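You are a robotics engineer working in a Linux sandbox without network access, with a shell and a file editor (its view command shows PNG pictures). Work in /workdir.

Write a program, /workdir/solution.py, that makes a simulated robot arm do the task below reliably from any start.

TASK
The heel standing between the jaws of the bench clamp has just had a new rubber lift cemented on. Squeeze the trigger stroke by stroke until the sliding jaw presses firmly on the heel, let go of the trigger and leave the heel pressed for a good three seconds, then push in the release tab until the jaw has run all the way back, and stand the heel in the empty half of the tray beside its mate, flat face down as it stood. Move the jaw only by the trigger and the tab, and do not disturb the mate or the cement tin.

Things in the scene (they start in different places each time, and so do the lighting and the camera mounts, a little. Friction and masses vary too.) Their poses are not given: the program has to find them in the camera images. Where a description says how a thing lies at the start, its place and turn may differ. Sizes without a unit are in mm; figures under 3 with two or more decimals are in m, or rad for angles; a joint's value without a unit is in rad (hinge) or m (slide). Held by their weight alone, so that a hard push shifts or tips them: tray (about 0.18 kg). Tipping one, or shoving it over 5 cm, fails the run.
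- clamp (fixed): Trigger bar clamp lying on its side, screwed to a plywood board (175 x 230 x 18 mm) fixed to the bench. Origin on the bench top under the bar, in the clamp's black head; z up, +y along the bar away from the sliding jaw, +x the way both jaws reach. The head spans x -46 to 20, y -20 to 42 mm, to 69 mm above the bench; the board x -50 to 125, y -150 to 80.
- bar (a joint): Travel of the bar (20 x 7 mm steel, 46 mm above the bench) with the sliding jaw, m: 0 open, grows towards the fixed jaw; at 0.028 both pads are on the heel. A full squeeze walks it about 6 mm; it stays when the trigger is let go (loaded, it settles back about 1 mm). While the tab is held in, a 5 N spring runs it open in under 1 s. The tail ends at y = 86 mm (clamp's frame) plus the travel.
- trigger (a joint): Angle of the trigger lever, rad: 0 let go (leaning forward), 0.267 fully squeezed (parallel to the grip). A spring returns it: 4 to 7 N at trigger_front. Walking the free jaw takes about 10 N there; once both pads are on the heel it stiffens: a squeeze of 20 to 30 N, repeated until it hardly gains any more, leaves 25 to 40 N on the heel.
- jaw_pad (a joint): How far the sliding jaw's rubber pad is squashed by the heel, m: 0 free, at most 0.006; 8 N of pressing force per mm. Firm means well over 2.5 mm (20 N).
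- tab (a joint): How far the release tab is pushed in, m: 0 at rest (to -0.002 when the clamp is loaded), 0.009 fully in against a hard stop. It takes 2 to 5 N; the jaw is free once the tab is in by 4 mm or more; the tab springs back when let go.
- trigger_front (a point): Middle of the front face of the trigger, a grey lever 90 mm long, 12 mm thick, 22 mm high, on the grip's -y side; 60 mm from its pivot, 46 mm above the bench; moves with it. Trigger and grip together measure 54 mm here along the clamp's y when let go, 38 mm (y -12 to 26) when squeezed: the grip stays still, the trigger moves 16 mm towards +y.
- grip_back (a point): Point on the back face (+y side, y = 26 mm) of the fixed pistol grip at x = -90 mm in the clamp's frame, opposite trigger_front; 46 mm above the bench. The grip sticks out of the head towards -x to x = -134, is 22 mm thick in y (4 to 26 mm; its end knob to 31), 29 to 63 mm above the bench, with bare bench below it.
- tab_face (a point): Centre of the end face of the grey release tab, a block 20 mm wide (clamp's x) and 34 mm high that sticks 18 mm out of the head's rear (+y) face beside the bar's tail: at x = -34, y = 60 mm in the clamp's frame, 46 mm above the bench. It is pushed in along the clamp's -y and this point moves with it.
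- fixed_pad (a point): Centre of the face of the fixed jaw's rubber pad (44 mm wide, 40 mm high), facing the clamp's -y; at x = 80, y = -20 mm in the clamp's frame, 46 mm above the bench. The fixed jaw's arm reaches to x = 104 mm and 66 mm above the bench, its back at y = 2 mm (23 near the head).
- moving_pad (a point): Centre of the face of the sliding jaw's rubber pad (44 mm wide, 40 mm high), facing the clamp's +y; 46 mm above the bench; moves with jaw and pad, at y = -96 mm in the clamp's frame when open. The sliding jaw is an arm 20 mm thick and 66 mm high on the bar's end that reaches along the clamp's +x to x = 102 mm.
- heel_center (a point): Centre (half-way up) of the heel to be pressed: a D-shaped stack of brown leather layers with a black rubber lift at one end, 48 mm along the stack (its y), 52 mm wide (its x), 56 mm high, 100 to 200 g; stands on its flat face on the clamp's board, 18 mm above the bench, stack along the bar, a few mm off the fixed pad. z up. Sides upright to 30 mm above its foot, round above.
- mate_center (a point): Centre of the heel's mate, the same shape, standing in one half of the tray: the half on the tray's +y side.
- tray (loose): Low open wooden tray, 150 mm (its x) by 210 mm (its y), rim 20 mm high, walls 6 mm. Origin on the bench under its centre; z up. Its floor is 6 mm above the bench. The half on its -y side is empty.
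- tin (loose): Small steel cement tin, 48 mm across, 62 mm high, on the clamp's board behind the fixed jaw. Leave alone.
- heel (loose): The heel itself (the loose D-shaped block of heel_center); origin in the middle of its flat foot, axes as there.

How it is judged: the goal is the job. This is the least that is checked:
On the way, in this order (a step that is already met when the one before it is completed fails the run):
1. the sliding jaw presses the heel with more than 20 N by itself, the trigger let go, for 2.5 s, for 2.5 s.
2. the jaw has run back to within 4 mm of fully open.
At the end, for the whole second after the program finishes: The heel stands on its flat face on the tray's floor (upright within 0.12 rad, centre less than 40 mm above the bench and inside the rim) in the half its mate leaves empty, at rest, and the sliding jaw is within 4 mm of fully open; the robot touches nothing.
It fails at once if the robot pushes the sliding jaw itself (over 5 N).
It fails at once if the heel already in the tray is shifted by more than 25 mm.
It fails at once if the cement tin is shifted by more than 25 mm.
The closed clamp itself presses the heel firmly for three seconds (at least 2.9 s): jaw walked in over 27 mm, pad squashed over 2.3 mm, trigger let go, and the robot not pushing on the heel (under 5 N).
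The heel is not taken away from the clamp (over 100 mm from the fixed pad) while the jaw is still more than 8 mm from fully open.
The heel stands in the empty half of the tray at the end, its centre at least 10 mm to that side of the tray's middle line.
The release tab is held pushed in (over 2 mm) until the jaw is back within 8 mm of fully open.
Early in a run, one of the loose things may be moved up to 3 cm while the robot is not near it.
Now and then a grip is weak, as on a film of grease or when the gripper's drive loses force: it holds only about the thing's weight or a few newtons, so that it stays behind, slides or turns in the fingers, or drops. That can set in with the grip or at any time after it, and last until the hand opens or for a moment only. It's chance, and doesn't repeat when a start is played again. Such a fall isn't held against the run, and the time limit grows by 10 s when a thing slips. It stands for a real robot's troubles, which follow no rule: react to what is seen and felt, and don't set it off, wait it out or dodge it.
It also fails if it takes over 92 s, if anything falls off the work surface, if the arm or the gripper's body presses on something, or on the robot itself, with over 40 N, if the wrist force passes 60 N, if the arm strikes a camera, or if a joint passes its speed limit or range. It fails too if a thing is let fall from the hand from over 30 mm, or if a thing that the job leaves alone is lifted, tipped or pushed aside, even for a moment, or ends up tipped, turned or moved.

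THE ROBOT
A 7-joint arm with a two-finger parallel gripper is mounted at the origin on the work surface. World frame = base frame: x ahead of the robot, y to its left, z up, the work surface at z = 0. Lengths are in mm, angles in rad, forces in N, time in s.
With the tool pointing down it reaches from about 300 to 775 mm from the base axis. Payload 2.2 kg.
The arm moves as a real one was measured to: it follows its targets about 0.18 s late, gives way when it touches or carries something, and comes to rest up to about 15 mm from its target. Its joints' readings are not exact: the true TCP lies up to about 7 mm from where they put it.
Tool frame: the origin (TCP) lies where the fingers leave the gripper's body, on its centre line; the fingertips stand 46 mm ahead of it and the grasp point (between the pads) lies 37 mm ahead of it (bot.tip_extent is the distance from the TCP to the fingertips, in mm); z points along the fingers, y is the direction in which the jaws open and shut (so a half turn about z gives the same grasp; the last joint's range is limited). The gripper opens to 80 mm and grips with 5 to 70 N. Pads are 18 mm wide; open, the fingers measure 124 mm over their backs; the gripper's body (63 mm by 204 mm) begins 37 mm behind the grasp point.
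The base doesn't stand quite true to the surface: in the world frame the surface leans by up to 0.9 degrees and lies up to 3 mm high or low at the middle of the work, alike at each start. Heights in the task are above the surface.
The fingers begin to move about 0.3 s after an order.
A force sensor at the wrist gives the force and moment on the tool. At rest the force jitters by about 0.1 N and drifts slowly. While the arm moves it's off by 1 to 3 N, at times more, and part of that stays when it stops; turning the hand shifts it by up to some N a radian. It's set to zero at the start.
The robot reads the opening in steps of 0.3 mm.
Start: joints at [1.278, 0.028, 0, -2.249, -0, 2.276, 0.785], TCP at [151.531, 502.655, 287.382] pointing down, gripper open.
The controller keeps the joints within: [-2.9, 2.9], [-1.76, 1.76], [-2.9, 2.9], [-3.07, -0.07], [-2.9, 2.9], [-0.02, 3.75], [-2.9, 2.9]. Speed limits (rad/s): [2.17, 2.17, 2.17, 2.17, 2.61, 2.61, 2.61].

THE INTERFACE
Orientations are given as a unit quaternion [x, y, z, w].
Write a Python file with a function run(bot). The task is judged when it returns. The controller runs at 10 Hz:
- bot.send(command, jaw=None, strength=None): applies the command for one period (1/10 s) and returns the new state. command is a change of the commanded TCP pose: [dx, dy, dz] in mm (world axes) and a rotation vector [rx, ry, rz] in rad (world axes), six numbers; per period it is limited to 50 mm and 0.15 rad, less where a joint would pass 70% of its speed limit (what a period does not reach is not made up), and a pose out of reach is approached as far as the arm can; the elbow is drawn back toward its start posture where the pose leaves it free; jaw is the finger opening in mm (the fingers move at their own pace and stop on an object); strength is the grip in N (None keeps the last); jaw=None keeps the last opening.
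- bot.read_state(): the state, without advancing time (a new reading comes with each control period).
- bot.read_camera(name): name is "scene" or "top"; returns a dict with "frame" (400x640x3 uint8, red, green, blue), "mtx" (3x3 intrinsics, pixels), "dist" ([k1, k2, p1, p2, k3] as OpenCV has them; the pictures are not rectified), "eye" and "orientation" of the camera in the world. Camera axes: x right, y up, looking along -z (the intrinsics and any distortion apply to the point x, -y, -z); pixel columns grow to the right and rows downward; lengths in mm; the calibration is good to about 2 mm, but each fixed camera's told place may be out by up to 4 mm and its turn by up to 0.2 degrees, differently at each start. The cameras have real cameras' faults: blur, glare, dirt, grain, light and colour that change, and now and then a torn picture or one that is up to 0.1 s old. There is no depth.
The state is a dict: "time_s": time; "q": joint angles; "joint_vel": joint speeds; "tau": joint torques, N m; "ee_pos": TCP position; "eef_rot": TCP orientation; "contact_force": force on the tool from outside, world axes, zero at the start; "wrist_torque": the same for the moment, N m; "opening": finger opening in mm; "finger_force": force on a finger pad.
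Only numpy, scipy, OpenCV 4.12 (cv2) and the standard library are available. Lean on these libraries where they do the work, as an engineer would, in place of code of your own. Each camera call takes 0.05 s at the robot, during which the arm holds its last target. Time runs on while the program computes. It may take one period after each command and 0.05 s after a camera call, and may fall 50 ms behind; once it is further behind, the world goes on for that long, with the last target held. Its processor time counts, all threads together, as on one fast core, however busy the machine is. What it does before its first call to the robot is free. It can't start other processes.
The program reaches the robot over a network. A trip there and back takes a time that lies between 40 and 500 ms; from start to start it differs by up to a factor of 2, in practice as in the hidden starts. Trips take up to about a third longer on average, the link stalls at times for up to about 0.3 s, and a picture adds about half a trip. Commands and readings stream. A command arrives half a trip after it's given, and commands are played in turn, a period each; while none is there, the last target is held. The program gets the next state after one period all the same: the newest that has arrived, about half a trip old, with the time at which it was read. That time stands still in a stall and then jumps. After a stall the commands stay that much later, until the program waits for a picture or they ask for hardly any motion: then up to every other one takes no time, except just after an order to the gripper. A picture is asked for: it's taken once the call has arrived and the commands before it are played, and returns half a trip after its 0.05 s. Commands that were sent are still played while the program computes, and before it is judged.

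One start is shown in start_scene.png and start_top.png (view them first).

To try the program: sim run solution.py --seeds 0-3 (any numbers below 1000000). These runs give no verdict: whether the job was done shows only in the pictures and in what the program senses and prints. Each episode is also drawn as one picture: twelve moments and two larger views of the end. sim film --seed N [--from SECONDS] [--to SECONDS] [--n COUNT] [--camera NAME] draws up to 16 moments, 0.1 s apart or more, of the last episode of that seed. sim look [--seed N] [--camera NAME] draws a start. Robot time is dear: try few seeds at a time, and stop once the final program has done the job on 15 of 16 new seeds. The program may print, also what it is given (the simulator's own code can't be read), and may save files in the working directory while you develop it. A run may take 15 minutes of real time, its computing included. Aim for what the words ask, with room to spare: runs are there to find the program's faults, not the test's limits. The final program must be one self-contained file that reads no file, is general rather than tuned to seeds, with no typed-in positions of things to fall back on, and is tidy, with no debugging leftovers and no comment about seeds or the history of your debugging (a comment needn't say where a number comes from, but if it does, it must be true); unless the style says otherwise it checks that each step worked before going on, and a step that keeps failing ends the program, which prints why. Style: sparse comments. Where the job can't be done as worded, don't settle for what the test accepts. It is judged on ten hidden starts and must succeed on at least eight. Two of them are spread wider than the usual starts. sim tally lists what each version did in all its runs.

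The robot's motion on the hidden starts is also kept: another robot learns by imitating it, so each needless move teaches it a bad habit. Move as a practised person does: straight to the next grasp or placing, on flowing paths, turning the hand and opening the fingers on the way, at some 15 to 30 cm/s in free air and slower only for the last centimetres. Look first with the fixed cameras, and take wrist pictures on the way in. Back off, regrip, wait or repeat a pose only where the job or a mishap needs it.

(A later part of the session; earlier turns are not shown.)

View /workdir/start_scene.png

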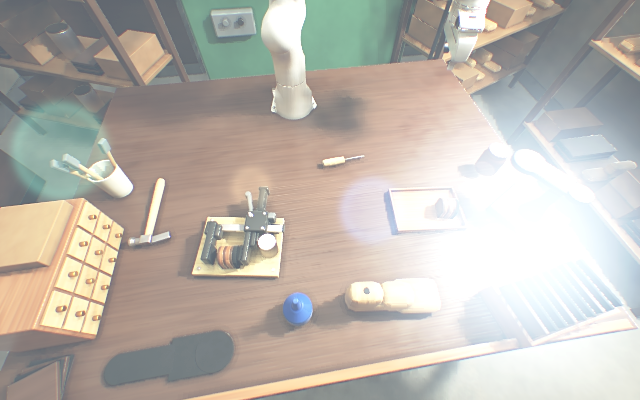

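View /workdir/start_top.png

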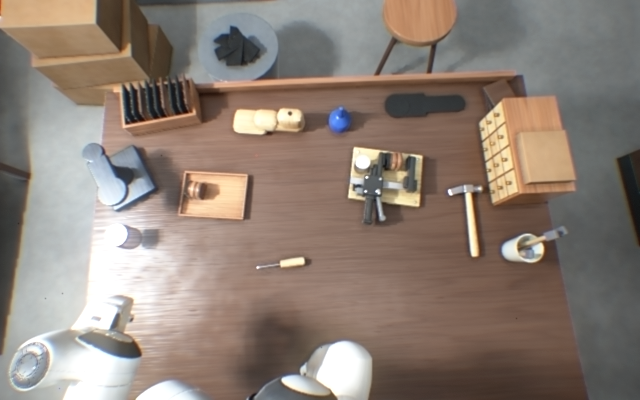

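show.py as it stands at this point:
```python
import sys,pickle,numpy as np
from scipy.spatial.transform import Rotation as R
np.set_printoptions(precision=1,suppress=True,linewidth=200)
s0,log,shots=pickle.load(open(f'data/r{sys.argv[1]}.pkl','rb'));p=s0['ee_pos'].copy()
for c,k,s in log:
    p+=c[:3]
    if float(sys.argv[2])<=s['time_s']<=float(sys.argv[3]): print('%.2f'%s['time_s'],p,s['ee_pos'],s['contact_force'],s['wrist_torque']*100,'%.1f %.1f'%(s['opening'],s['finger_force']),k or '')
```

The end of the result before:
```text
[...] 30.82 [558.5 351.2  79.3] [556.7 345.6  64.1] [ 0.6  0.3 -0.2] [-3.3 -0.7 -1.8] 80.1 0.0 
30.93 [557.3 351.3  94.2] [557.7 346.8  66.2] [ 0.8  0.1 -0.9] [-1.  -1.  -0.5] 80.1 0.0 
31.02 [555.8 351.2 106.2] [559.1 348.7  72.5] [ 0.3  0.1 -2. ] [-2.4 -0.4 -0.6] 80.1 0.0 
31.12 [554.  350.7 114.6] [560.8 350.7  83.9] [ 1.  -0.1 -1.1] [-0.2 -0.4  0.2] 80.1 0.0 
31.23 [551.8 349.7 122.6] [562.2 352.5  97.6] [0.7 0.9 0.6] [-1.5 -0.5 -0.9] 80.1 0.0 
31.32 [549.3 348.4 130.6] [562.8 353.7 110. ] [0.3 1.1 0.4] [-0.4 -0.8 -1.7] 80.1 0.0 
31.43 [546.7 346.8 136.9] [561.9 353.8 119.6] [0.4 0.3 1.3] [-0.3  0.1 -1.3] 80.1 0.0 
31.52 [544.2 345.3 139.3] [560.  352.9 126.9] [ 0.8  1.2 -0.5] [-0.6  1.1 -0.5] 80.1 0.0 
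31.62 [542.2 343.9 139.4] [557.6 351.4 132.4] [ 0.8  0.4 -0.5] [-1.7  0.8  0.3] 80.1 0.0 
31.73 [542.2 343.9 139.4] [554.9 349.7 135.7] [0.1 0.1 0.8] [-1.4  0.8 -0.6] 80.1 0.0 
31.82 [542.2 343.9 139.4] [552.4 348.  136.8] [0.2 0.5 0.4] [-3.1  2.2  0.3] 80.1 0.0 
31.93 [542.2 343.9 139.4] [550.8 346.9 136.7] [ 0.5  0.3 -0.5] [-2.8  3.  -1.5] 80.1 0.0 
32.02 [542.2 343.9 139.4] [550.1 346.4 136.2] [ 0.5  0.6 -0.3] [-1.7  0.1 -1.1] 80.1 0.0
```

View /workdir/pics/film_39_4.png

```bash
cd /workdir; python3 show.py 4 5 8; cat > idn.py <<'E'
import pickle,numpy as np
from scipy.spatial.transform import Rotation as R
np.set_printoptions(precision=2,suppress=True,linewidth=200)
DH=((0,333,0),(0,0,-1),(0,316,1),(82.5,0,1),(-82.5,384,-1),(0,0,1),(88,0,1))
def fk(q):
    p=np.zeros(3);r=np.eye(3);P=[];Z=[]
    for (a,d,al),t in zip(DH,q):
        p=p+a*r[:,0];r=r@R.from_euler('XZ',[al*np.pi/2,t]).as_matrix();p=p+d*r[:,2];P.append(p);Z.append(r[:,2])
    return np.array(P),np.array(Z)
Kq=np.diag([40,30,50,25,35,25,10.]);Kx=np.diag([750,750,750,15,15,15.])
D=[]
for sd in range(6):
    s0,log,_=pickle.load(open(f'data/r{sd}.pkl','rb'))
    P,Z=fk(s0['q']); 
    c=np.array([l[0] for l in log]);cmd=s0['ee_pos']+np.cumsum(c[:,:3],0);pos=np.array([l[2]['ee_pos'] for l in log]);t=np.array([l[2]['time_s'] for l in log])
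    print(sd,(s0['ee_pos']-P[-1])@Z[-1],[(round(t[i],1),round(d,2)) for i,d in enumerate(np.diff(t)) if abs(d-.1)>.04], 'carry',sorted(set((round(l[2]['opening']),round(l[2]['finger_force'])) for l in log[-65:-32])))
    F=[];Lh=[];sg=np.zeros(7)
    for i,l in enumerate(log):
        P,Z=fk(l[2]['q']);J=np.vstack([np.cross(Z,pos[i]-P).T/1000,Z.T])
        qd=np.linalg.pinv(J)@(c[i]*[.01,.01,.01,10,10,10]) if 0 else l[2]['joint_vel']
        sg=np.clip(sg+qd*.1/.003,-1,1)
        C=1000*(J@np.linalg.inv(J.T@Kx@J+Kq))[:3]
        if i>6 and np.linalg.norm(l[2]['wrist_torque'])<.14 and (l[2]['finger_force']<.3 or l[2]['finger_force']>35) and np.abs(np.diff(t[i-5:i+1])-.1).max()<.04:
            D.append((sd,np.hstack([C*sg,C*qd,C,c[i-5:i+1,:3].T]),cmd[i]-pos[i]))
for cols in (np.r_[21:27],np.r_[0:7,21:27],np.r_[0:7,14:27],np.r_[0:27]):
  print()
  for sd in range(6):
    A=np.vstack([d[1] for d in D if d[0]==sd])[:,cols];b=np.hstack([d[2] for d in D if d[0]==sd]);x=np.linalg.solve(A.T@A+20*np.eye(len(cols)),A.T@b);print(x,(b-A@x).reshape(-1,3).std(0))
E
python3 idn.py
```

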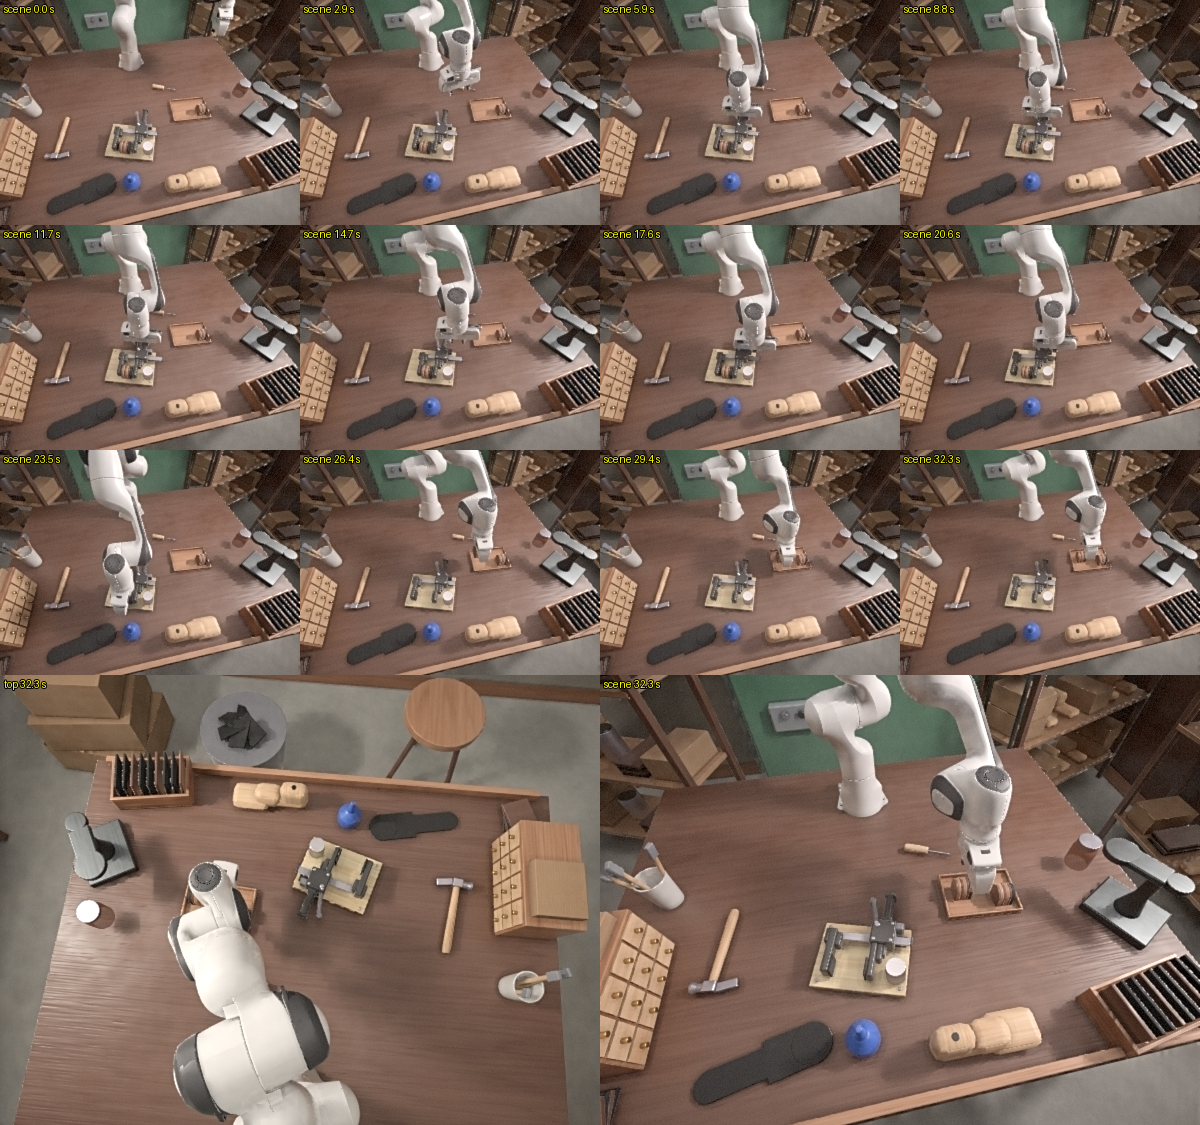

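```text
5.09 [510.8   0.5  80. ] [504.5  -1.1  81.2] [ 0.3  3.2 -0.2] [ 9.6 -4.4 -2.3] 80.4 0.0 
5.19 [510.8   0.5  80. ] [504.8   0.5  81.2] [ 0.5  2.2 -0. ] [ 0.1 -0.2 -1.8] 75.9 0.4 
5.29 [510.8   0.5  80. ] [504.8  -0.8  81. ] [-1.5  0.4  0.5] [-38.9  42.4  -4.9] 66.6 1.3 
5.39 [510.8   0.5  80. ] [504.6  -4.8  80.7] [-4.9 -2.2  1.3] [-89.4  98.2  -5.6] 56.7 2.5 
5.49 [510.8   0.5  80. ] [504.7  -3.8  80.4] [ 2.3  2.9 -4.3] [  2.1 -27.8 -37.6] 46.8 10.2 
5.59 [510.8   0.5  80. ] [505.7   0.5  80.3] [ -3.  -10.5   4.7] [-336.   103.1  -51.3] 37.8 29.2 {'jaw': 70}
5.69 [510.8   0.5  80. ] [505.8   0.4  80.3] [-4.4  2.8  5.8] [ 19.6 104.8 -38.9] 37.8 29.0 
5.79 [510.8   0.5  80. ] [505.8   0.4  80.3] [-4.9  2.8  5.9] [ 16.7 110.9 -39.2] 37.8 29.0 
5.89 [510.8   0.5  80. ] [505.8   0.4  80.3] [-5.1  2.8  5.5] [ 18.2 116.7 -38.6] 37.8 29.0 
5.99 [510.8   0.5  80. ] [505.8   0.4  80.3] [-5.3  2.7  6.2] [ 19.3 119.6 -40.9] 37.8 29.0 
6.09 [510.8   0.5  80. ] [505.8  -1.4  80.2] [-3.1 -0.5  1.4] [-61.7  80.3  -2.7] 42.6 2.2 {'jaw': 30, 'strength': 29}
6.19 [510.8   0.5  80. ] [505.9  -5.1  80.3] [ 1.4 -0.8 -0.3] [-60.2 -30.9   4.7] 51.9 1.5 
6.29 [510.8   0.5  80. ] [506.7  -6.5  80.6] [1.  1.5 0.5] [ -2.6 -15.9  -2.9] 61.8 0.0 
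6.39 [510.8   0.5  80. ] [506.7  -3.9  80.4] [1.  2.1 0.2] [ 9.  -6.3 -3. ] 68.7 0.0 
6.49 [510.8   0.5  80. ] [506.6  -1.5  80.3] [0.7 1.  0.9] [-31.1   1.    2.3] 69.9 1.0 
6.59 [510.8   0.5  80. ] [506.6  -2.1  80.2] [-2.1  0.4 -0.1] [-39.1  44.5  -4.9] 65.4 1.3 
6.69 [510.8   0.5  80. ] [506.2  -4.8  80. ] [-5.1 -3.1  2.6] [-114.8  121.1   -5. ] 56.1 3.1 
6.79 [510.8   0.5  80. ] [506.   -4.1  79.7] [ 3.3  3.5 -6.3] [ 13.9 -66.  -42.7] 46.2 10.7 
6.89 [510.8   0.5  80. ] [507.    0.1  79.7] [-3.1 -1.9  7.8] [-97.2  64.3 -58.5] 37.8 29.1 
6.99 [510.8   0.5  80. ] [507.   -0.   79.7] [-3.1  2.3  4.4] [  4.   81.1 -40.3] 37.8 29.0 {'jaw': 70}
7.09 [510.8   0.5  80. ] [507.   -0.   79.7] [-3.7  2.3  5.1] [ 10.5  89.1 -39.9] 37.8 29.0 
7.19 [510.8   0.5  80. ] [507.    0.   79.6] [-3.9  2.4  5.3] [ 11.7  91.6 -38. ] 37.8 29.0 
7.29 [510.8   0.5  80. ] [507.   -0.   79.6] [-3.8  2.3  5.2] [ 11.6  94.1 -40.3] 37.8 29.0 
7.39 [510.8   0.5  80. ] [507.   -0.   79.7] [-3.9  2.3  5.2] [ 12.9  96.7 -39.7] 37.8 29.0 
7.49 [510.8   0.5  80. ] [507.   -1.6  79.6] [-4.  -0.9  2.3] [-67.7  89.8  -2.7] 42.6 2.3 {'jaw': 30, 'strength': 29}
7.59 [510.8   0.5  80. ] [507.1  -5.   79.7] [ 1.8 -1.3 -0.1] [-61.2 -39.8   7.7] 51.9 1.6 
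7.69 [510.8   0.5  80. ] [507.7  -6.4  80. ] [2.1 0.6 0.2] [-24.3 -30.8   4.3] 61.8 0.6 
7.79 [510.8   0.5  80. ] [507.7  -3.8  79.9] [1.5 2.3 0.3] [ 9.5 -5.4 -2.4] 68.7 0.0 
7.89 [510.8   0.5  80. ] [507.7  -1.6  79.8] [0.6 1.1 0.4] [-30.1   2.8   1.4] 69.9 1.0 
7.99 [510.8   0.5  80. ] [507.7  -2.3  79.9] [-1.9  0.7 -0.3] [-40.2  45.2  -3.9] 65.4 1.3 
0 172.99999999999997 [(np.float64(17.2), np.float64(0.32)), (np.float64(20.7), np.float64(0.32)), (np.float64(26.9), np.float64(0.0)), (np.float64(26.9), np.float64(0.0)), (np.float64(26.9), np.float64(0.31)), (np.float64(30.1), np.float64(0.02)), (np.float64(30.2), np.float64(0.0)), (np.float64(30.2), np.float64(0.28))] carry [(52, 40)]
1 172.99999999999983 [(np.float64(16.6), np.float64(0.32)), (np.float64(19.9), np.float64(0.33))] carry [(52, 40)]
2 173.00000000000026 [(np.float64(16.5), np.float64(0.35)), (np.float64(19.9), np.float64(0.35)), (np.float64(24.2), np.float64(0.05)), (np.float64(24.2), np.float64(0.15))] carry [(52, 40)]
3 172.99999999999991 [(np.float64(16.1), np.float64(0.33)), (np.float64(19.4), np.float64(0.34))] carry [(52, 40)]
4 172.99999999999994 [(np.float64(4.0), np.float64(0.0)), (np.float64(4.0), np.float64(0.23)), (np.float64(15.8), np.float64(0.4)), (np.float64(19.2), np.float64(0.32))] carry [(52, 40)]
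5 172.99999999999994 [(np.float64(3.7), np.float64(0.02)), (np.float64(3.7), np.float64(0.17)), (np.float64(17.7), np.float64(0.32)), (np.float64(21.1), np.float64(0.32))] carry [(52, 40)]

[-0.22  0.26  0.46  0.49  1.51  0.03] [10.7   5.19  8.1 ]
[-0.04 -0.12  0.12  0.53  1.09  0.72] [7.03 3.76 3.8 ]
[-0.05 -0.09  0.15  0.55  1.01  0.82] [7.98 4.39 4.27]
[-0.09 -0.07  0.13  0.54  1.01  0.79] [6.84 3.71 3.89]
[-0.12 -0.06  0.09  0.6   1.18  0.63] [7.47 4.31 4.44]
[ 0.04 -0.26  0.02  0.53  1.11  0.76] [8.05 3.64 3.82]

[-0.65  2.85 -0.53  2.23 -1.6  -0.12  1.16 -0.44  0.32  0.57  0.27  1.51  0.15] [4.58 5.06 6.34]
[-0.72  1.64 -1.58  2.12  0.03 -0.46  0.61 -0.13 -0.15  0.21  0.46  0.91  0.93] [3.01 1.82 2.39]
[-0.16  2.13 -0.89  2.36  0.45 -0.98  0.18 -0.25 -0.01  0.21  0.47  0.94  0.89] [2.76 2.12 2.05]
[-1.14  1.83 -1.48  2.04 -0.17 -1.01  0.63 -0.2  -0.02  0.13  0.52  0.89  0.94] [2.43 1.86 1.72]
[-0.22  2.29 -0.28  2.04 -0.36 -1.17  0.71 -0.29  0.05  0.06  0.58  0.95  0.81] [2.9  2.64 2.5 ]
[-0.53  1.94 -1.4   2.38  0.43 -0.35  0.63 -0.16 -0.14  0.08  0.5   0.89  0.98] [2.52 1.26 1.85]

[-1.43  2.64  0.43  2.36 -0.37  0.08  1.76  1.35 -0.66  0.87 -0.1   0.95  0.3   1.12 -0.35  0.26  0.55  0.29  1.55  0.22] [4.47 4.81 6.16]
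[-0.63  1.71 -1.42  2.28 -0.08  0.06  0.63  0.   -0.63  0.13 -0.12  0.52  0.27 -0.46 -0.1  -0.17  0.2   0.45  0.89  0.96] [2.95 1.75 2.44]
[-0.08  2.15 -0.79  2.55  0.52 -0.22  0.2  -0.29 -0.84  0.24 -0.12  0.76  0.34 -0.14 -0.23 -0.04  0.19  0.47  0.91  0.94] [2.67 2.11 2.02]
[-0.88  1.92 -1.13  2.36 -0.1  -0.08  0.61  0.19 -1.03  0.07 -0.2   0.43  0.84 -0.35 -0.17 -0.04  0.1   0.51  0.86  0.98] [2.21 1.78 1.76]
[-0.13  2.38 -0.06  2.22 -0.27 -0.25  0.55 -0.02 -1.14  0.28  0.08  0.7   0.5   0.05 -0.3   0.05  0.1   0.52  0.89  0.9 ] [2.71 2.6  2.46]
[-0.53  1.94 -1.61  2.42  0.38  0.19  0.24 -0.19 -0.58 -0.05  0.23  0.23 -0.28 -0.47 -0.2  -0.11  0.07  0.5   0.85  1.02] [2.42 1.15 1.92]

[-1.    2.28  0.87  2.17 -0.3   0.19  1.53 -0.6   2.97 -0.46  1.83 -0.05  0.05  0.78  1.3  -0.66  0.86 -0.04  0.86  0.23  1.11 -0.31  0.22  0.52  0.29  1.48  0.27] [4.01 4.74 6.  ]
[ 0.09  1.33 -0.62  2.09 -0.01  0.47  0.77 -0.48  3.29 -0.1   2.52 -0.03  0.35  0.18 -0.04 -0.62  0.03 -0.06  0.23  0.05 -0.44 -0.09 -0.19  0.15  0.41  0.85  1.  ] [2.46 1.48 2.12]
[ 0.66  1.67 -0.12  2.23  0.33  0.18  0.25 -0.62  3.14 -0.24  2.6   0.06  0.31  0.43 -0.27 -0.86  0.17  0.02  0.37  0.31 -0.1  -0.19 -0.07  0.14  0.43  0.89  0.97] [2.   1.72 1.66]
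[-0.22  1.57 -0.42  2.22 -0.11  0.12  0.58 -0.22  2.9  -0.33  1.81 -0.02  0.39  0.47  0.12 -0.94  0.07 -0.13  0.2   0.59 -0.29 -0.15 -0.07  0.06  0.47  0.84  0.99] [1.84 1.57 1.49]
[ 0.52  1.9   0.55  2.03 -0.36  0.09  0.59 -0.57  3.21 -0.26  2.44  0.03  0.45  0.39  0.03 -1.08  0.16  0.18  0.31  0.38  0.07 -0.29  0.03  0.07  0.48  0.9   0.9 ] [2.17 2.28 2.08]
[-0.1   1.72 -1.26  2.25  0.27  0.29  0.21 -0.32  1.76 -0.14  1.8   0.02  0.31 -0.09 -0.24 -0.63 -0.11  0.28  0.15 -0.23 -0.48 -0.19 -0.11  0.05  0.48  0.85  1.02] [2.05 0.95 1.82]
```

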